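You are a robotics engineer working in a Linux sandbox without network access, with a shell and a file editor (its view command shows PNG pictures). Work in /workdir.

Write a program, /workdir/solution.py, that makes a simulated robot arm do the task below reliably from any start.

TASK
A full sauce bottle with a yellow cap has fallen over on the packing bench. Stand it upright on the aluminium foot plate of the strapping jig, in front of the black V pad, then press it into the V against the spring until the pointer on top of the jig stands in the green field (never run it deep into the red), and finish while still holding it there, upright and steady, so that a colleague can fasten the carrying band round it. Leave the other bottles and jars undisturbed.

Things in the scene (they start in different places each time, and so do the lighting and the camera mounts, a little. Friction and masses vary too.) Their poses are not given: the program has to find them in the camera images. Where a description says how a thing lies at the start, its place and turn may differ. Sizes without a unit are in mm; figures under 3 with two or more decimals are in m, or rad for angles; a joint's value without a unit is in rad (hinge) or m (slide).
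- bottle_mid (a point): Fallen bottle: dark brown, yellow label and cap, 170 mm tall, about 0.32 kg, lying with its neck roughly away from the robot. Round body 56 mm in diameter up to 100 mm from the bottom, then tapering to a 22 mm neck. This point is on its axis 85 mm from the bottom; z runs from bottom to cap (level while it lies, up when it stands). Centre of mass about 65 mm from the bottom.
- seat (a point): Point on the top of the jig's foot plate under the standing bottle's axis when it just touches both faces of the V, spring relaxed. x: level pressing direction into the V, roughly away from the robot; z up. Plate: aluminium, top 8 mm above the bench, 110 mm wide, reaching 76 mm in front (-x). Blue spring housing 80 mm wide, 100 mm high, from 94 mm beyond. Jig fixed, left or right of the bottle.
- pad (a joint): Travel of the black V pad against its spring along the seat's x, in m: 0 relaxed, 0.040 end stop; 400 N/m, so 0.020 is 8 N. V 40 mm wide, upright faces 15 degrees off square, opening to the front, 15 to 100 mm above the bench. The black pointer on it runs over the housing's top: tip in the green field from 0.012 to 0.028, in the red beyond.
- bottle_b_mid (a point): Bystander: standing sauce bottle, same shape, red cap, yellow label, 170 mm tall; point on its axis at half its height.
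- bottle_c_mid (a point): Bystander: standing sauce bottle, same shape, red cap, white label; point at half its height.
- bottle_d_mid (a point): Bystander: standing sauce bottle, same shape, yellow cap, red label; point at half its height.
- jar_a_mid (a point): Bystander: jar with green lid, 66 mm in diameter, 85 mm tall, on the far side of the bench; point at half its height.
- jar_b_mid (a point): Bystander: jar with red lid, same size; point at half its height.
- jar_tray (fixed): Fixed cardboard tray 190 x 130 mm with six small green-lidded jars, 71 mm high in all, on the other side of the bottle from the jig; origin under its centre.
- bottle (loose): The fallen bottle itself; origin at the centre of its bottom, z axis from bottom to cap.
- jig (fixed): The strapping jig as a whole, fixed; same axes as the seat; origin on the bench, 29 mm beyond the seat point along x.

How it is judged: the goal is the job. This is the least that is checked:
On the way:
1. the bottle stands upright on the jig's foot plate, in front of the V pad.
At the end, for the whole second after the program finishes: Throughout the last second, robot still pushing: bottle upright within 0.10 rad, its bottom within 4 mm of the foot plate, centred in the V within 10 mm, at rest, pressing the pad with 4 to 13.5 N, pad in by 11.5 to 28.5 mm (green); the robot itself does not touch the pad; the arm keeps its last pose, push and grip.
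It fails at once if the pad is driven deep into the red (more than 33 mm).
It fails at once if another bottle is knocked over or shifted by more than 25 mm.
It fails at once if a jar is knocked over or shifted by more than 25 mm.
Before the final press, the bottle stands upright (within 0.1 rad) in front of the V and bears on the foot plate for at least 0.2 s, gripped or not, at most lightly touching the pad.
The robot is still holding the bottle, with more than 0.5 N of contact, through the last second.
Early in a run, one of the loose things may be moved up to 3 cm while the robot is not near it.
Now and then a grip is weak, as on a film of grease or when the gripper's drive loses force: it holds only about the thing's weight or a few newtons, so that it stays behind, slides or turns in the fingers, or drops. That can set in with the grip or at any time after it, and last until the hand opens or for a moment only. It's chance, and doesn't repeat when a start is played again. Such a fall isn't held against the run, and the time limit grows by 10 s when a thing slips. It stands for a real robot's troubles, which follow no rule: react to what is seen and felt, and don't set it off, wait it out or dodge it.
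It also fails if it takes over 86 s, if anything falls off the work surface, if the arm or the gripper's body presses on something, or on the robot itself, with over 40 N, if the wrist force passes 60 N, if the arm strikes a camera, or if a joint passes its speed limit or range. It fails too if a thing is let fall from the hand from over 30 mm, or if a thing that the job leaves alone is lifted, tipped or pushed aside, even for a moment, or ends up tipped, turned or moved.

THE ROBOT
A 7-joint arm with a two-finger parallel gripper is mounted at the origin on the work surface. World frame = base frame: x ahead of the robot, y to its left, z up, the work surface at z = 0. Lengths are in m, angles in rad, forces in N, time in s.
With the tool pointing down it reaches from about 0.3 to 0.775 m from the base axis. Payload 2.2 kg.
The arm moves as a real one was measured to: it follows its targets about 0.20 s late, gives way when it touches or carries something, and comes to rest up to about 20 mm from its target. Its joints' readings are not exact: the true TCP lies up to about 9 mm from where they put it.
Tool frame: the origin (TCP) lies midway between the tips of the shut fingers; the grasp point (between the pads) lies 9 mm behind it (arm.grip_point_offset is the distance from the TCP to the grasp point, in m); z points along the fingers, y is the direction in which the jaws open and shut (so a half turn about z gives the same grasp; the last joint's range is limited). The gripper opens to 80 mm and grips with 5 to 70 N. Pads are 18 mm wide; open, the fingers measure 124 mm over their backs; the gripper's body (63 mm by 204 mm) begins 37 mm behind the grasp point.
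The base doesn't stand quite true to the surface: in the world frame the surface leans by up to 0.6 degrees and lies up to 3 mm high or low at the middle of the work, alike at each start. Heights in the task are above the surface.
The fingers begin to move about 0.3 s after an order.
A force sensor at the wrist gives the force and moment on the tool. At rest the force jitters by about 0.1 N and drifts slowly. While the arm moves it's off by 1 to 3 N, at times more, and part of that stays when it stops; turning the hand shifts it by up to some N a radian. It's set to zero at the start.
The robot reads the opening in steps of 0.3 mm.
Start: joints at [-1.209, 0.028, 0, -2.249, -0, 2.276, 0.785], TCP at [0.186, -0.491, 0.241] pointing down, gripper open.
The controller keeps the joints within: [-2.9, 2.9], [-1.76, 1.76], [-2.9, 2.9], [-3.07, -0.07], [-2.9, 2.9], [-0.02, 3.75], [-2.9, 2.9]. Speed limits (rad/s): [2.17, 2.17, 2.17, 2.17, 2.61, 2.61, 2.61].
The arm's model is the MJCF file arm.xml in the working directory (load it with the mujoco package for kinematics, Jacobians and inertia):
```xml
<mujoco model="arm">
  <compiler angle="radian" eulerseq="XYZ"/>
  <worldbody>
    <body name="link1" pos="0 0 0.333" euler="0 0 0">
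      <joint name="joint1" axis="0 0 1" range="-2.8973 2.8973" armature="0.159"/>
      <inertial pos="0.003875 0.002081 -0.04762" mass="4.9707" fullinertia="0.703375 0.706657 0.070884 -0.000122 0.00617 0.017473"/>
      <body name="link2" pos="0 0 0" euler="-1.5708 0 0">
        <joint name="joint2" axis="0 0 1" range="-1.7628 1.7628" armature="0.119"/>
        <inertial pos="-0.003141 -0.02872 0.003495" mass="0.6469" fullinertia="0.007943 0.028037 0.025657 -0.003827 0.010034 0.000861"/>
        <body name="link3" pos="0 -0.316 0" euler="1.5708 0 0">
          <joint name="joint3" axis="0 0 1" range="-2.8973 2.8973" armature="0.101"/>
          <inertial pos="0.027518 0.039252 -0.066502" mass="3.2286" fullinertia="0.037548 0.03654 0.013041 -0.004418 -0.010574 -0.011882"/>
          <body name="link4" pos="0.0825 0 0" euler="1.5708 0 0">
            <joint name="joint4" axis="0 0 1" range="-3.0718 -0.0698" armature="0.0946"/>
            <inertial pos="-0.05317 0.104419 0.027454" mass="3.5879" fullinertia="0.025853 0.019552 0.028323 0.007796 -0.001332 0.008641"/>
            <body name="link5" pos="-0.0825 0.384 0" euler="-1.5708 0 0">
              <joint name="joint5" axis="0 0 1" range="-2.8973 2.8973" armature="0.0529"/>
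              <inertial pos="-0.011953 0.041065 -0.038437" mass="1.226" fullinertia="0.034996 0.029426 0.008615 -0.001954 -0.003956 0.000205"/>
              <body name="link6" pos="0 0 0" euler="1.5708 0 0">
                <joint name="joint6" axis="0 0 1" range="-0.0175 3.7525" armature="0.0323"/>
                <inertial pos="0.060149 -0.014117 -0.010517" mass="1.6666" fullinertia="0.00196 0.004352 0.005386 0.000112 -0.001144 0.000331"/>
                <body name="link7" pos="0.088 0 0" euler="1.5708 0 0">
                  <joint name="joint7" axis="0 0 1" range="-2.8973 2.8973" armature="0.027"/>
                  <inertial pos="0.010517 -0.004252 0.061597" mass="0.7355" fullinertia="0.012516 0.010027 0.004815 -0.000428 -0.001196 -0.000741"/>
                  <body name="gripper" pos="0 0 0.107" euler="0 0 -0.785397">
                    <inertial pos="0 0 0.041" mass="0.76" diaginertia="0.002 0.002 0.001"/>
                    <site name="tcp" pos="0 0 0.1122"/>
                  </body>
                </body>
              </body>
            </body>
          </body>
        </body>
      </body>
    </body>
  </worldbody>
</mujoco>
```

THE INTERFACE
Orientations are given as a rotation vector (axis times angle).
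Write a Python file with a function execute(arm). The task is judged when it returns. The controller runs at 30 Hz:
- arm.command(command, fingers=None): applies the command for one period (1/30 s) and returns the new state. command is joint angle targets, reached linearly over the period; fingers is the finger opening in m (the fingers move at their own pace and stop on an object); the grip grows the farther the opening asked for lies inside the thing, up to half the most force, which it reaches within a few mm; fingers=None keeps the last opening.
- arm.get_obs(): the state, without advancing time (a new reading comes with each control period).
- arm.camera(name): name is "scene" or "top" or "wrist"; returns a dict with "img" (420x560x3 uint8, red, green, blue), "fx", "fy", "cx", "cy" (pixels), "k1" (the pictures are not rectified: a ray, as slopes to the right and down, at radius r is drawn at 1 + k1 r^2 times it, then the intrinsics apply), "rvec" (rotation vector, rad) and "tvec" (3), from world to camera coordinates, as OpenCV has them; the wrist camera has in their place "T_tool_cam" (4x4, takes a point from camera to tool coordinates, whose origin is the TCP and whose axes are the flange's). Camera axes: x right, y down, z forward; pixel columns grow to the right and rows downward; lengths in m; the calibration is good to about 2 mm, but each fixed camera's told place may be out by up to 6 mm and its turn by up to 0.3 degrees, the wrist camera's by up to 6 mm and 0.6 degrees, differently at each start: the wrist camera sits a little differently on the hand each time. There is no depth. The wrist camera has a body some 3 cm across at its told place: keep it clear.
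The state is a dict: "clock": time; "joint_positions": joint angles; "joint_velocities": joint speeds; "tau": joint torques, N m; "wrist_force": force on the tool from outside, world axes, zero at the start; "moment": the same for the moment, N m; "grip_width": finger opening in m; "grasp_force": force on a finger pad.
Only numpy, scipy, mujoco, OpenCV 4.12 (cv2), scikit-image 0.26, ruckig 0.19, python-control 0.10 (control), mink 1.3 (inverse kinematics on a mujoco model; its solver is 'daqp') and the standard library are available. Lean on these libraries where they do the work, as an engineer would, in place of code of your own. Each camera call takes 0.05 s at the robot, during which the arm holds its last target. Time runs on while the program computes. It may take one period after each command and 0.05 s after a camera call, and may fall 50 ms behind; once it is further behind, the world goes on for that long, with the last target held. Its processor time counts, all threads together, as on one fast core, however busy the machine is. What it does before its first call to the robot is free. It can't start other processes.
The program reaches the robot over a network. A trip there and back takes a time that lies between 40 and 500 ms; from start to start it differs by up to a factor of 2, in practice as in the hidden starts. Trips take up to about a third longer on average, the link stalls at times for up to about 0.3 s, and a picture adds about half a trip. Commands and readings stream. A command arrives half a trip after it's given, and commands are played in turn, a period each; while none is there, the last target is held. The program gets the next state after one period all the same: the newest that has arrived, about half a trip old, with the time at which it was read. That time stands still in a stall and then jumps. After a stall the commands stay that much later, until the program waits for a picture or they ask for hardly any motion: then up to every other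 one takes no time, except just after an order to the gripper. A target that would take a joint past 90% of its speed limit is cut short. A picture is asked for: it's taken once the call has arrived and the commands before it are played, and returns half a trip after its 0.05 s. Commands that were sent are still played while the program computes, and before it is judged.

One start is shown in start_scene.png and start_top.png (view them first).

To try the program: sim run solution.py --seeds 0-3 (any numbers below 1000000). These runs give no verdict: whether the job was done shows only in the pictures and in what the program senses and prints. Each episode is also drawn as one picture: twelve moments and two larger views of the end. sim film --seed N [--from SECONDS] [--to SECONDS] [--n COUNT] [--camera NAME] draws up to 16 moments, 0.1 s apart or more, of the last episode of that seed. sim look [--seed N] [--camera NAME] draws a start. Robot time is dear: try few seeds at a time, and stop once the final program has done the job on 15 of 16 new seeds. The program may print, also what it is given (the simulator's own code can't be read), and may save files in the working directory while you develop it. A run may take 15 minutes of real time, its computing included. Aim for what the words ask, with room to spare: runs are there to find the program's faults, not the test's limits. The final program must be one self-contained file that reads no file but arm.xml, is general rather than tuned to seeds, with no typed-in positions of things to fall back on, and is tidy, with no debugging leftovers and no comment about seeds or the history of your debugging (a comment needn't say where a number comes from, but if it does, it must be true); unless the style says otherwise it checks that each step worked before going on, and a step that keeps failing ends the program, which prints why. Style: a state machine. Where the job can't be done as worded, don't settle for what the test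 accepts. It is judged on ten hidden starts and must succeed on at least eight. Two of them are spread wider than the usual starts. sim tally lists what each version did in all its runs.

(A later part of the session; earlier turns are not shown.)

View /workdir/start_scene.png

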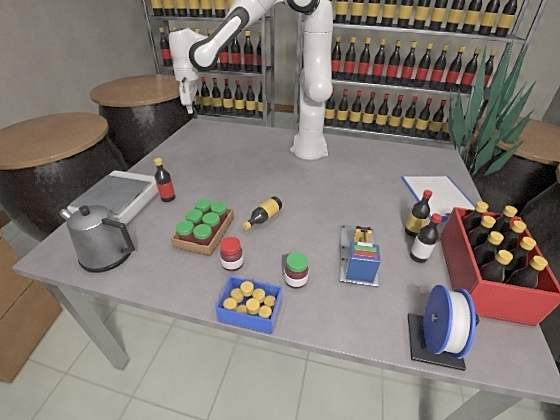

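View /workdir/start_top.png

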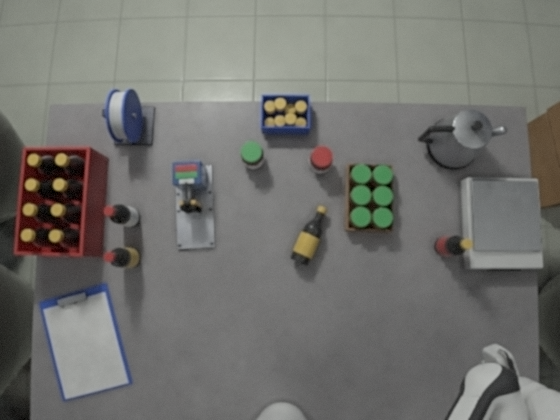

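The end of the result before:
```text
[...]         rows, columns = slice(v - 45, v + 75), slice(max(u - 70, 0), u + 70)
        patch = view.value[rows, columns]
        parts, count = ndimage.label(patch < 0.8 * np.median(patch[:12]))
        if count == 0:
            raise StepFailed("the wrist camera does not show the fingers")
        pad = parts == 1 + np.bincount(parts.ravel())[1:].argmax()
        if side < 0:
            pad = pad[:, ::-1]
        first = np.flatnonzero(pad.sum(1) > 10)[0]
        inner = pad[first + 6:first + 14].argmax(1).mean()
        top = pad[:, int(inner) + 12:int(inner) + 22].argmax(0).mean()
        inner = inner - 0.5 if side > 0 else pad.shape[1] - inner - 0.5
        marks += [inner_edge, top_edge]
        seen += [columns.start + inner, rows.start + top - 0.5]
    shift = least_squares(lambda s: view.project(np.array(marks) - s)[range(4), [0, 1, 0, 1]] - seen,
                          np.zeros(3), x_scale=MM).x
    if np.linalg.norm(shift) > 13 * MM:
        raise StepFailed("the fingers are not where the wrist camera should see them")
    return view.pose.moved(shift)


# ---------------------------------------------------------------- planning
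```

```bash
cd /workdir && wc -l solution.py && sed -n 1,700p solution.py
```

```bash
cd /workdir && sed -n '700,$p' solution.py
```

```text
1441 solution.py
"""Stand the fallen sauce bottle on the strapping jig and press it into the V.

The bottle is gripped from above at its centre of mass and turned upright in the
same grip, so that the hand ends up level behind it and pushes low on its body.
Job, at the end of the file, is the state machine; the rest is vision, planning
and motion.  Lengths are in m, angles in rad, forces in N.
"""
import contextlib
import itertools
from collections import Counter, namedtuple
from enum import Enum, auto

import cv2
import mink
import mujoco
import numpy as np
import ruckig
from scipy import ndimage
from scipy.interpolate import CubicSpline
from scipy.optimize import least_squares
from scipy.spatial.transform import Rotation
from skimage.feature import peak_local_max

cv2.setNumThreads(1)

MM = 1e-3
PERIOD = 1 / 30
EX, EY, EZ = np.eye(3)

# Bottle: heights above its bottom, and radii as its outline shows in pictures.
PROFILE = np.array([(0, 28), (99, 28), (103, 27.3), (107, 25.9), (116, 20.2), (125, 14.37),
                    (129, 12.41), (133, 11.45), (137, 11.25), (154, 11.25)]) * MM
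BOTTLE_RADIUS, BOTTLE_LENGTH = 28 * MM, 170 * MM
LABEL_FROM, LABEL_TO, LABEL_RADIUS = 21 * MM, 80 * MM, 28.3 * MM
CAP_FROM, CAP_RADIUS = 154 * MM, 13 * MM
BOTTLE_WEIGHT = 3.1
JAR_RADIUS, JAR_HEIGHT, TRAY_HEIGHT = 34 * MM, 85 * MM, 71 * MM

# Jig: x from the seat along the pressing direction, z above the bench.
PLATE_TOP, DIAL_TOP, POINTER_TOP = 8 * MM, 102.5 * MM, 108 * MM
POINTER_TIP = 99 * MM
SPRING_RATE = 400.0


class StepFailed(Exception):
    """A step's check did not pass."""


def unit(v):
    return v / np.linalg.norm(v, axis=-1, keepdims=True)


def heading(angle):
    return np.array([np.cos(angle), np.sin(angle), 0.0 * angle]).T


def yaw_of(v):
    return np.arctan2(v[1], v[0])


class Pose(namedtuple("Pose", "R p")):
    """Rigid transform."""

    def apply(self, points):
        return np.asarray(points) @ self.R.T + self.p

    def then(self, local):
        return Pose(self.R @ local.R, self.apply(local.p))

    def inverse(self):
        return Pose(self.R.T, -self.R.T @ self.p)

    def moved(self, shift):
        return Pose(self.R, self.p + shift)

    @property
    def axis(self):
        return self.R[:, 2]


def turned(pose, rotvec):
    """A pose turned about its own axes."""
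    return Pose(pose.R @ Rotation.from_rotvec(rotvec).as_matrix(), pose.p)


def backed_off(pose, distance):
    return pose.moved(-distance * pose.axis)


def angle_between(a, b):
    return Rotation.from_matrix(a.R.T @ b.R).magnitude()


def level_pose(x, y, yaw, z=0.0):
    return Pose(np.column_stack([heading(yaw), heading(yaw + np.pi / 2), EZ]), np.array([x, y, z]))


def lying_pose(x, y, z, yaw, pitch=0.0):
    """Pose of a lying bottle, given the middle of its label; its x axis points down."""
    axis = heading(yaw) * np.cos(pitch) + EZ * np.sin(pitch)
    side = heading(yaw + np.pi / 2)
    return Pose(np.column_stack([np.cross(side, axis), side, axis]),
                np.array([x, y, z]) - axis * (LABEL_FROM + LABEL_TO) / 2)


def standing_pose(x, y, z, lean_x=0.0, lean_y=0.0):
    """Pose of a bottle that stands, perhaps askew, given the top of its cap."""
    return backed_off(turned(level_pose(x, y, 0.0, z), [lean_x, lean_y, 0]), BOTTLE_LENGTH)


def label_middle(bottle):
    return bottle.apply(EZ * (LABEL_FROM + LABEL_TO) / 2)


def is_upright(bottle, within):
    return bottle.axis[2] > np.cos(within)


# ---------------------------------------------------------------- vision

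YELLOW, RED, GREEN, BLUE, DARK, BRIGHT = range(6)


class View:
    """One picture, with its camera's pose and the colour maps that the fits use."""

    def __init__(self, shot, pose=None, neutral=None):
        if pose is None:
            pose = Pose(Rotation.from_rotvec(np.array(shot["rvec"])).as_matrix(),
                        np.array(shot["tvec"])).inverse()
        self.pose = pose
        self.focal = np.array([shot["fx"], shot["fy"]])
        self.centre = np.array([shot["cx"], shot["cy"]])
        self.k1 = shot["k1"]
        image = cv2.GaussianBlur(shot["img"].astype(np.float32), (0, 0), 0.7)
        grey = np.median(image[::4, ::4], axis=(0, 1))
        self.image = image / (grey if neutral is None else neutral * grey.mean())
        self.neutral = grey / grey.mean()
        r, g, b = cv2.split(self.image)
        self.value = np.maximum(np.maximum(r, g), b)
        chroma = [np.minimum(r, g) - b - 0.5 * np.abs(r - g), r - np.maximum(g, b) - np.maximum(g - b, 0),
                  g - np.maximum(r, b), b - (r + g) / 2]
        self.maps = [np.maximum(c, 0) for c in chroma] + [-self.value, self.value]

    def project(self, points):
        local = (points - self.pose.p) @ self.pose.R
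        slopes = local[..., :2] / np.maximum(local[..., 2:], 1e-3)
        radius2 = np.minimum((slopes ** 2).sum(-1, keepdims=True), 2.5)
        return slopes * (1 + self.k1 * radius2) * self.focal + self.centre

    def at_height(self, pixel, z):
        """The point at height z that is seen at a pixel."""
        drawn = (np.asarray(pixel) - self.centre) / self.focal
        slopes = cv2.undistortPoints(drawn.reshape(1, 1, 2), np.eye(3), np.array([self.k1, 0, 0, 0]))
        ray = self.pose.R @ np.append(slopes, 1)
        return self.pose.p + ray * (z - self.pose.p[2]) / ray[2]

    def pixel_size(self, point):
        return (point - self.pose.p) @ self.pose.axis / self.focal[0]

    def inside(self, pixels, border=2):
        size = np.array(self.value.shape[::-1])
        return ((pixels > border) & (pixels < size - 1 - border)).all(-1)

    @staticmethod
    def sample(picture, pixels):
        return cv2.remap(picture, np.atleast_2d(pixels).reshape(-1, pixels.shape[-2], 2).astype(np.float32),
                         None, cv2.INTER_LINEAR, borderMode=cv2.BORDER_REPLICATE).reshape(pixels.shape[:-1])

    def mask(self, colour):
        if colour == DARK:
            return (self.value < 0.62) & (self.maps[RED] < 0.14)
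        return self.maps[colour] > {YELLOW: 0.12, RED: 0.18, GREEN: 0.09}[colour] * (self.value + 0.15)

    def blobs(self, colour, z, smallest, largest):
        """Centres, at height z, of the patches of a colour whose area lies in a range."""
        _, _, stats, centres = cv2.connectedComponentsWithStats(self.mask(colour).astype(np.uint8))
        found = []
        for pixels, centre in zip(stats[1:, cv2.CC_STAT_AREA], centres[1:]):
            point = self.at_height(centre, z)
            size = self.pixel_size(point)
            if size > 0 and smallest < pixels * size ** 2 < largest:
                found.append(point)
        return found


# An outline is a table with a row per edge point: place, tangent, outward direction, colour inside.

def edge_rows(place, tangent, outward, colour):
    rows = np.empty((len(place), 10))
    rows[:, 0:3], rows[:, 3:6], rows[:, 6:9], rows[:, 9] = place, tangent, outward, colour
    return rows


def bottle_outline(eye, cap=YELLOW, label=YELLOW,
                   glass=(8, 14, 85, 89, 93, 97, 108, 112, 116, 120, 124, 127, 136, 140, 144, 148)):
    """Edges of a bottle as seen from the point eye, in the bottle's frame; glass lists heights in mm."""
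    reach, bearing = np.hypot(eye[0], eye[1]), yaw_of(eye)
    angles = bearing + np.radians(np.arange(-170, 180, 20))
    around, tangents = heading(angles), heading(angles + np.pi / 2)

    def flanks(heights, radii, slopes, colour):
        cosines = (radii - slopes * (heights - eye[2])) / reach
        seen = np.abs(cosines) < 0.9
        heights, radii, slopes = (np.tile(v[seen], 2)[:, None] for v in (heights, radii, slopes))
        out = heading(bearing + np.outer([-1, 1], np.arccos(cosines[seen])).ravel())
        return edge_rows(out * radii + EZ * heights, EZ + out * slopes, out - EZ * slopes, colour)

    def band(low, high, radius, count, colour):
        return flanks(np.linspace(low + 3 * MM, high - 3 * MM, count), np.full(count, radius),
                      np.zeros(count), colour)

    def border(height, radius, up, colour):
        """The part of a band's border that faces the eye."""
        seen = np.cos(angles - bearing) > 0.25 + radius / reach
        return edge_rows(around * radius + EZ * height, tangents, EZ * up, colour)[seen]

    def skyline(height, radius, flare, colour):
        """The part of a ring where just one of the side below it and the face above it is seen."""
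        points = around * radius + EZ * height
        seen = ((around * (eye - points)).sum(1) > 0) != (((EZ + flare * around) * (eye - points)).sum(1) > 0)
        return edge_rows(points, tangents, around + EZ, colour)[seen]

    heights = np.array(glass) * MM
    radii = np.interp(heights, *PROFILE.T)
    edges = [flanks(heights, radii, (np.interp(heights + MM, *PROFILE.T) - radii) / MM, DARK),
             band(LABEL_FROM, LABEL_TO, LABEL_RADIUS, 9, label),
             band(CAP_FROM, BOTTLE_LENGTH, CAP_RADIUS, 4, cap),
             border(LABEL_FROM, LABEL_RADIUS, -1, label),
             border(LABEL_TO, LABEL_RADIUS, 1, label),
             border(CAP_FROM, CAP_RADIUS, -1, cap),
             skyline(BOTTLE_LENGTH, CAP_RADIUS, 0.0, cap)]
    if eye[2] - BOTTLE_LENGTH > 2 * reach:
        edges.append(skyline(PROFILE[1, 0], BOTTLE_RADIUS, 1.7, DARK))
    return np.vstack(edges)


def held_outline(eye):
    """The edges above the fingers, closely spaced, for the wrist camera's view of a held bottle."""
    rows = bottle_outline(eye, glass=np.arange(99, 149, 1.5))
    return rows[rows[:, 2] > 90 * MM]


def jig_outline(eye):
    """Edges of the jig's fixed parts as seen from the point eye, in the jig's frame."""
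    edges = []

    def line(start, end, out, colour, count):
        start, end = np.array(start) * MM, np.array(end) * MM
        shares = (np.arange(count)[:, None] + 0.5) / count
        edges.append(edge_rows(start + shares * (end - start), end - start, out, colour))

    z = DIAL_TOP / MM
    for near, far, colour in ((109.5, 126.5, GREEN), (126.5, 147, RED)):
        line((near, -24, z), (near, 24, z), -EX, colour, 5)
        line((far, -24, z), (far, 24, z), EX, colour, 5)
        for side in (-1, 1):
            line((near + 4, 30 * side, z), (far - 4, 30 * side, z), EY * side, colour, 3)
    for side in (-1, 1):
        line((97, 20.5 * side, z), (104, 20.5 * side, z), EY * side, BRIGHT, 2)
        line((94, 7 * side, z), (94, 17 * side, z), -EX, BRIGHT, 2)
        if side * eye[1] < 40 * MM:
            line((100, 40 * side, 100), (153, 40 * side, 100), EY * side, BLUE, 4)
        line((-60, 55 * side, 8), (20, 55 * side, 8), EY * side, BRIGHT, 5)
        line((38, 22 * side, 101), (46, 22 * side, 101), EY * side, YELLOW, 3)
        angles = np.radians(np.arange(0, 360, 45))
        screw = (np.array([-67, 47 * side, 10]) + 4 * heading(angles)) * MM
        edges.append(edge_rows(screw, heading(angles + np.pi / 2), heading(angles), DARK))
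    return np.vstack(edges)


def match_edges(view, pose, outline, reach):
    """Search across each edge of an outline for the colour step that belongs to it."""
    rows = outline(pose.inverse().apply(view.pose.p))
    place, tangent, outward, colour = rows[:, 0:3], rows[:, 3:6], rows[:, 6:9], rows[:, 9].astype(int)
    pixels = view.project(pose.apply(place))
    along = unit(view.project(pose.apply(place + MM * unit(tangent))) - pixels + 1e-9)
    normals = along[:, ::-1] * [1, -1]
    normals *= np.sign(((view.project(pose.apply(place + MM * outward)) - pixels) * normals).sum(1))[:, None]
    offsets = np.arange(-reach - 1.5, reach + 1.6, 0.5)
    rays = pixels[:, None] + offsets[:, None] * normals[:, None]
    profiles = np.zeros(rays.shape[:2])
    for c in np.unique(colour):
        profiles[colour == c] = view.sample(view.maps[c], rays[colour == c])
    steps, offsets = profiles[:, :-4] - profiles[:, 4:], offsets[2:-2]
    best = 1 + (steps * np.exp(-0.7 * (offsets / reach) ** 2))[:, 1:-1].argmax(1)
    before, peak, after = (steps[np.arange(len(best)), best + i] for i in (-1, 0, 1))
    found = offsets[best] + 0.25 * np.clip((before - after) / np.minimum(before - 2 * peak + after, -1e-6), -1, 1)
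    seen = view.inside(pixels)
    strength = np.clip((peak - 0.025) / 0.06, 0, 1)
    return (place[seen], normals[seen], (pixels + found[:, None] * normals)[seen], strength[seen],
            np.abs(found[seen]))


Fit = namedtuple("Fit", "x quality")


def fit_outline(views, outline, poses, start, spread, search):
    """Find the parameters x that put an outline on its edges in all the views.

    poses(x) gives the thing's pose for each view, spread says how far each parameter may
    be expected to lie from start, and search is how far to look for edges at first.
    The quality is the share of the outline that has found its edge.
    """
    start, spread = np.array(start, float), np.array(spread, float)
    x = start.copy()
    for shrink in (1, 0.7, 0.45, 0.25, 0.12, 0.0, 0.0):
        reaches = [max(2.0, shrink * search / abs(v.pixel_size(label_middle(p)))) for v, p in zip(views, poses(x))]
        reaches = np.minimum(reaches, 50).round()
        matches = [match_edges(v, p, outline, r) for v, p, r in zip(views, poses(x), reaches)]
        strength = np.concatenate([m[3] for m in matches])
        if strength.sum() < 8:
            return Fit(x, 0.0)
        tolerance = np.concatenate([np.full(len(m[3]), max(0.8, 0.3 * r)) for m, r in zip(matches, reaches)])

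        def misses(x):
            return np.concatenate([((v.project(p.apply(m[0])) - m[2]) * m[1]).sum(1)
                                   for v, p, m in zip(views, poses(x), matches)])

        miss = misses(x)
        slopes = np.column_stack([(misses(x + 0.01 * s) - miss) / 0.01 for s in np.diag(spread)])
        step = np.zeros(len(x))
        for _ in range(5):
            weight = strength / (1 + ((miss + slopes @ step) / tolerance) ** 2) / (2 * tolerance) ** 2
            step = -np.linalg.solve(slopes.T * weight @ slopes + np.eye(len(x)),
                                    slopes.T * weight @ miss + (x - start) / spread)
        x = x + step * spread
    return Fit(x, float(np.mean(np.concatenate([m[3] * (m[4] < 1.8) for m in matches]))))


def best_fit(fits):
    return max(fits, key=lambda fit: fit.quality, default=Fit(None, 0.0))


def find_jig(top):
    """The jig's pose, starting from a red field that has a green one just before it."""
    fits = []
    for red in top.blobs(RED, DIAL_TOP, 4e-4, 22e-4):
        for green in top.blobs(GREEN, DIAL_TOP, 3e-4, 18e-4):
            if 12 * MM < np.linalg.norm(red - green) < 27 * MM:
                for yaw in yaw_of(red - green) + np.radians([-8, -4, 0, 4, 8]):
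                    seat = red - 137 * MM * heading(yaw)
                    fits.append(fit_outline([top], jig_outline, lambda x: [level_pose(*x)],
                                            [*seat[:2], yaw], [0.02, 0.02, 0.15], 9 * MM))
    fit = best_fit(fits)
    if fit.quality < 0.45:
        raise StepFailed("the jig is not to be seen")
< truncated lines 349-394 >
...axis[0])
        guesses = [(*(cap + 12 * MM * shift), *lean) for shift in (np.zeros(3), *np.eye(3), *-np.eye(3))]
    else:
        pose, spread = lying_pose, [0.02] * 3 + [0.2, 0.03]
        middle = label_middle(expected)
        guesses = [(x, y, middle[2], yaw, 0) for x, y, yaw in lying_guesses(wrist)]
        guesses.append((*middle, yaw_of(expected.axis), 0))
    fit = best_fit(fit_outline([wrist], bottle_outline, lambda x: [pose(*x)], guess, spread, 15 * MM)
                   for guess in guesses)
    if fit.quality < 0.6:
        raise StepFailed("the wrist camera does not show the bottle")
    return pose(*fit.x)


class Plan:
    """The top picture redrawn as a map of the arm's reach, at a chosen height."""

    CELL = 3 * MM
    GRID = np.stack(np.meshgrid(np.arange(0.2, 0.9, CELL), np.arange(-0.59, 0.59, CELL), indexing="ij"), -1)

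    @classmethod
    def of(cls, top, colour, z):
        points = np.dstack([cls.GRID, np.full(cls.GRID.shape[:2], z)])
        return top.sample(top.mask(colour).astype(np.float32), top.project(points))

    @classmethod
    def ring_mean(cls, plan, inner, outer):
        n = int(outer / cls.CELL)
        radius = np.hypot(*np.mgrid[-n:n + 1, -n:n + 1]) * cls.CELL
        ring = ((radius >= inner) & (radius <= outer)).astype(np.float32)
        return cv2.filter2D(plan, -1, ring / ring.sum())

    @classmethod
    def at(cls, plan, place):
        return ndimage.map_coordinates(plan, (place - cls.GRID[0, 0])[:, None] / cls.CELL, order=1)[0]

    @classmethod
    def peaks(cls, score, threshold, apart):
        cells = peak_local_max(score, min_distance=int(apart / cls.CELL), threshold_abs=threshold)
        return [cls.GRID[i, j].copy() for i, j in cells]


def find_standing_bottles(top):
    """The place of every standing bottle: a cap above a round, dark shoulder."""
    dark = Plan.of(top, DARK, 105 * MM)
    shoulder, around = Plan.ring_mean(dark, 12 * MM, 25 * MM), Plan.ring_mean(dark, 32 * MM, 40 * MM)
    bottles = []
    for colour in (YELLOW, RED):
        cap = Plan.ring_mean(Plan.of(top, colour, 166 * MM), 0, 12 * MM)
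        for place in Plan.peaks(cap * (shoulder - 0.5 * around), 0.25, 30 * MM):
            fit = best_fit(fit_outline([top], lambda eye: bottle_outline(eye, colour, label),
                                       lambda x: [level_pose(*x, 0)], place, [0.01, 0.01], 8 * MM)
                           for label in (YELLOW, RED, BRIGHT))
            if fit.quality > 0.52 and Plan.at(cap, fit.x) > 0.65 and Plan.at(shoulder, fit.x) > 0.45:
                bottles.append(fit.x)
    return bottles


def find_jars_and_tray(top):
    """Places of the loose jars, and the tray's pose (None if it is not seen)."""
    jars, lids = [], []
    for colour in (GREEN, RED):
        plan = Plan.of(top, colour, 78 * MM)
        depth = cv2.distanceTransform((plan > 0.5).astype(np.uint8), cv2.DIST_L2, 5) * Plan.CELL
        if colour == RED:
            depth *= Plan.ring_mean(plan, 48 * MM, 58 * MM) < 0.2
        for place in Plan.peaks(cv2.GaussianBlur(depth, (0, 0), 1), 19 * MM, 36 * MM):
            (lids if colour == GREEN else jars).append(top.project(np.append(place, 78 * MM)))
    places = np.array([top.at_height(lid, TRAY_HEIGHT - 3 * MM)[:2] for lid in lids])
    tray, members = None, ()
    for six in itertools.combinations(range(len(lids)), 6):
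        centre = places[list(six)].mean(0)
        _, spans, axes = np.linalg.svd(places[list(six)] - centre)
        if np.allclose(spans, [0.122, 0.074], atol=0.012):
            tray, members = level_pose(*centre, yaw_of(axes[0])), six
    jars += [lid for i, lid in enumerate(lids) if i not in members]
    return [top.at_height(lid, JAR_HEIGHT - 5 * MM)[:2] for lid in jars], tray


def shift_between(before, now, point, radius):
    """How far the thing at a point has slid between two pictures of one camera; zero if it is hidden."""
    size = before.pixel_size(point)
    half, slack = int(radius / size), int(36 * MM / size)
    pixel = before.project(point)
    patch = cv2.getRectSubPix(before.image, (2 * half + 1,) * 2, tuple(pixel))
    window = cv2.getRectSubPix(now.image, (2 * (half + slack) + 1,) * 2, tuple(pixel))
    _, score, _, corner = cv2.minMaxLoc(cv2.matchTemplate(window, patch, cv2.TM_CCOEFF_NORMED))
    if score < 0.7:
        return np.zeros(3)
    return before.at_height(pixel + np.array(corner) - slack, point[2]) - point


def read_pointer(view, jig):
    """The pad's travel, from where the dark pointer ends on the dial, or None."""
    along = np.arange(92, 142, 0.5) * MM
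    lines = jig.apply([[(x, y * MM, POINTER_TOP) for x in along] for y in (-11, -2, 0, 2, 11)])
    value = view.sample(view.value, view.project(lines))
    field = value[[0, 4]].mean(0)
    shade = (field - value[1:4].min(0)) / np.maximum(field - 0.6, 0.3)
    models = 1 / (1 + np.exp((along - along[4:, None]) / (1.5 * MM)))
    agreement = models @ shade / np.linalg.norm(models, axis=1)
    best = agreement.argmax()
    if agreement[best] / np.linalg.norm(models[best]) < 0.12:
        return None
    return along[4 + best] - POINTER_TIP


def calibrate_wrist_camera(shot, opening):
    """The wrist camera's pose on the tool, corrected by where it sees the two finger pads."""
    told = np.array(shot["T_tool_cam"])
    view = View(shot, Pose(told[:3, :3], told[:3, 3]))
    marks, seen = [], []
    for side in (-1, 1):
        top_edge = np.array([7 * MM, side * (opening / 2 + 5 * MM), 0])
        inner_edge = np.array([4.5 * MM, side * opening / 2, 0])
        u, v = view.project(top_edge).astype(int)
        rows, columns = slice(v - 45, v + 75), slice(max(u - 70, 0), u + 70)
        patch = view.value[rows, columns]
        parts, count = ndimage.label(patch < 0.8 * np.median(patch[:12]))
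        if count == 0:
            raise StepFailed("the wrist camera does not show the fingers")
        pad = parts == 1 + np.bincount(parts.ravel())[1:].argmax()
        if side < 0:
            pad = pad[:, ::-1]
        first = np.flatnonzero(pad.sum(1) > 10)[0]
        inner = pad[first + 6:first + 14].argmax(1).mean()
        top = pad[:, int(inner) + 12:int(inner) + 22].argmax(0).mean()
        inner = inner - 0.5 if side > 0 else pad.shape[1] - inner - 0.5
        marks += [inner_edge, top_edge]
        seen += [columns.start + inner, rows.start + top - 0.5]
    shift = least_squares(lambda s: view.project(np.array(marks) - s)[range(4), [0, 1, 0, 1]] - seen,
                          np.zeros(3), x_scale=MM).x
    if np.linalg.norm(shift) > 13 * MM:
        raise StepFailed("the fingers are not where the wrist camera should see them")
    return view.pose.moved(shift)


# ---------------------------------------------------------------- planning

class Grip(namedtuple("Grip", "height depth tilt side lean", defaults=(0.0, 0.0))):
    """How the bottle sits in the hand: the pads' height on it, how far the fingertips reach past
    its axis, how far the hand tilts towards the neck, and its shift and lean towards one finger."""

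    @property
    def pose(self):
        """The bottle in the tool frame; the bottle's x axis points away from the palm."""
        c, s = np.cos(self.tilt), np.sin(self.tilt)
        at_pads = Pose(np.column_stack([(s, 0, c), -EY, (c, 0, -s)]), np.array([0, self.side, -self.depth]))
        return backed_off(turned(at_pads, self.lean * EX), self.height)

    def tool(self, bottle):
        return bottle.then(self.pose.inverse())

    def fit_for_pressing(self):
        return 42 * MM < self.height < 90 * MM and self.depth > 2 * MM and -0.1 < self.tilt < 0.2


GRIP = Grip(68 * MM, 7 * MM, np.radians(2))
NECK_GRIP = GRIP._replace(height=CAP_FROM - 9 * MM)  # where a bottle that slides down is caught
OPENING = 74 * MM


def box_surface(low, high):
    """Points on the surface of a box given in mm."""
    ticks = [np.linspace(a, b, int(np.ceil(abs(b - a) / 14)) + 1) for a, b in zip(low, high)]
    points = np.stack(np.meshgrid(*ticks), -1).reshape(-1, 3)
    return points[(np.isclose(points, low) | np.isclose(points, high)).any(1)] * MM


def spheres(centres, radius=0.0):
    return np.column_stack([centres, np.broadcast_to(radius, len(centres))])


def placed(pose, shape):
    return spheres(pose.apply(shape[:, :3]), shape[:, 3])


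PALM = np.vstack([spheres(box_surface((-31.5, -102, -112), (31.5, 102, -46))),
                  spheres(np.outer([-150, -185, -220, -250], EZ) * MM, 48 * MM),
                  spheres([(0, 68 * MM, -134 * MM)], 25 * MM)])
FOREARM = {"link5": np.array([(0, 0, 0, 58), (0, 72, 0, 58), (0, 80, -90, 45), (0, 50, -180, 55),
                              (0, 0, -220, 60), (0, 0, -300, 65)]) * MM,
           "link6": np.array([(44, 0, 0, 55)]) * MM}
RING = heading(np.radians(np.arange(0, 360, 30)))
BOTTLE_SHAPE = spheres(np.vstack([RING * r + EZ * h for h, r in
                                  ((0, 28), (35, 28), (70, 28), (102, 28), (135, 13), (170, 13))]) * MM)


def finger_shape(opening):
    half = opening / 2 / MM
    finger = np.vstack([box_surface((-9, half, -17), (9, half + 14, 0)),
                        box_surface((-10.5, half + 8, -46), (10.5, half + 22, -32))])
    return spheres(np.vstack([finger, finger * [1, -1, 1]]))


class Obstacles:
    """Upright cylinders (x, y, radius, top) and boxes (pose, half length, half width, top) on the bench."""

    def __init__(self, cylinders=(), boxes=()):
        self.cylinders, self.boxes = np.reshape(cylinders, (-1, 4)), list(boxes)

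    def clearance(self, shape):
        points, c = shape[:, :3], self.cylinders
        beside = [np.hypot(points[:, 0] - c[:, :1], points[:, 1] - c[:, 1:2]) - c[:, 2:3]]
        for pose, length, width, _ in self.boxes:
            outside = np.abs((points - pose.p) @ pose.R[:, :2]) - (length, width)
            beside.append(np.hypot(*np.maximum(outside, 0).T) + np.minimum(outside.max(1), 0))
        beside = np.vstack(beside)
        above = points[:, 2] - np.append(c[:, 3], [box[3] for box in self.boxes])[:, None]
        distance = np.where((beside > 0) & (above > 0), np.hypot(beside, above), np.maximum(beside, above))
        return float((distance - shape[:, 3]).min())


def lowest(shape):
    return float((shape[:, 2] - shape[:, 3]).min())


def jig_box(jig, near, far, half_width, top):
    return jig.moved(jig.R[:, 0] * (near + far) / 2 * MM), (far - near) / 2 * MM, half_width * MM, top * MM


def pad_boxes(jig):
    return [jig_box(jig, 22.5, 30, 20, 101), jig_box(jig, 30, 49, 23, 111)]


def bottle_cylinders(place):
    return [(*place[:2], radius * MM, top * MM) for radius, top in ((29, 106), (21, 120), (14, 171))]


class Kinematics:
    """The arm's model: poses, inverse kinematics, and what it takes to hold a pose."""

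    # Fitted to logged motions: the controller's springs, the joints' dry friction, and a
    # weight on the hand that the controller does not carry.
    JOINT_STIFFNESS = np.array([40, 30, 50, 25, 35, 25, 10.0])
    FLANGE_STIFFNESS = np.array([400, 400, 400, 15, 15, 15.0])
    FRICTION = np.array([0.70, 0.95, 0.65, 0.88, 0.80, 0.60, 0.35])
    EXTRA_WEIGHT, EXTRA_WEIGHT_AT = 3.7, np.array([0.05, 0.015, -0.1])

    def __init__(self):
        self.model = mujoco.MjModel.from_xml_path("arm.xml")
        self.model.jnt_range[5, 0] = 0.9  # keeps the hand and its camera away from the forearm
        self.state = mink.Configuration(self.model)
        self.data = self.state.data
        self.reach = mink.FrameTask("tcp", "site", position_cost=1.0, orientation_cost=0.3, lm_damping=0.1)
        self.posture = mink.PostureTask(self.model, cost=2e-3)
        self.limits = {margin: [mink.ConfigurationLimit(self.model, min_distance_from_limits=margin)]
                       for margin in (0.05, 0.1)}

    def tool(self, q):
        self.data.qpos[:] = q
        mujoco.mj_kinematics(self.model, self.data)
        return Pose(self.data.site_xmat[0].reshape(3, 3).copy(), self.data.site_xpos[0].copy())

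    def forearm(self, q):
        """Spheres that cover the forearm and the wrist."""
        self.tool(q)
        links = ((self.data.body(name), shape) for name, shape in FOREARM.items())
        return np.vstack([placed(Pose(link.xmat.reshape(3, 3), link.xpos), shape) for link, shape in links])

    def jacobian(self, point, body):
        """For the joint angles last given to tool()."""
        rows = np.zeros((6, 7))
        mujoco.mj_comPos(self.model, self.data)
        mujoco.mj_jac(self.model, self.data, rows[:3], rows[3:], point, self.model.body(body).id)
        return rows

    def wrist_nudges(self, q):
        """The joint motions that shift the wrist by 1 m along x, y and z, to first order."""
        self.tool(q)
        return np.linalg.pinv(self.jacobian(self.data.body("link5").xpos, "link4")[:3])

    def solve(self, tool, seed, margin=0.05):
        """Joint angles near seed that give the tool pose, or None."""
        low, high = self.model.jnt_range.T
        self.state.update(np.clip(seed, low + margin, high - margin))
        self.posture.set_target(self.state.q)
        self.reach.set_target(mink.SE3.from_rotation_and_translation(mink.SO3.from_matrix(tool.R), tool.p))
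        for _ in range(40):
            step = mink.solve_ik(self.state, [self.reach, self.posture], 1.0, "daqp", damping=1e-5,
                                 limits=self.limits[margin])
            self.state.integrate_inplace(step / max(1.0, np.abs(step).max() / 0.3), 1.0)
            error = self.reach.compute_error(self.state)
            if np.linalg.norm(error[:3]) < 0.3 * MM and np.linalg.norm(error[3:]) < 0.003:
                return self.state.q
        return None

    def solve_afresh(self, tool, now):
        """Joint angles for a pose: wrist straight if the tool points down, turned over if it is level.

        A wrist that is already turned over one way stays that way.
        """
        bearing = yaw_of(tool.p)
        if tool.axis[2] < -0.7:
            twist = (0.785 + bearing - yaw_of(tool.R[:, 0]) + np.pi) % (2 * np.pi) - np.pi
            seeds = [[bearing, 0.3, 0, -2.2, 0, 2.5, twist]]
            seeds += [[bearing - swivel, 0.5, swivel, -2.2, 0, 2.5, twist] for swivel in (-0.8, 0.8)]
        else:
            side = np.sign(now[4] if abs(now[4]) > 1.5 else np.sin(yaw_of(tool.axis) - bearing))
            seeds = [[bearing - 0.15 * side, 0.6, 0, -2.3, 2.5 * side, 1.9, -2.3]]
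        return next((q for q in (self.solve(tool, np.array(s), 0.1) for s in seeds) if q is not None), None)

    def lead(self, q, sliding, force):
        """How far the targets must lead q for the springs to overcome friction and exert a force."""
        tool = self.tool(q)
        flange, weight, pads = (self.jacobian(point, "gripper") for point in (
            self.data.body("gripper").xpos, tool.apply(self.EXTRA_WEIGHT_AT), tool.apply(-GRIP.depth * EZ)))
        stiffness = np.diag(self.JOINT_STIFFNESS) + flange.T * self.FLANGE_STIFFNESS @ flange
```

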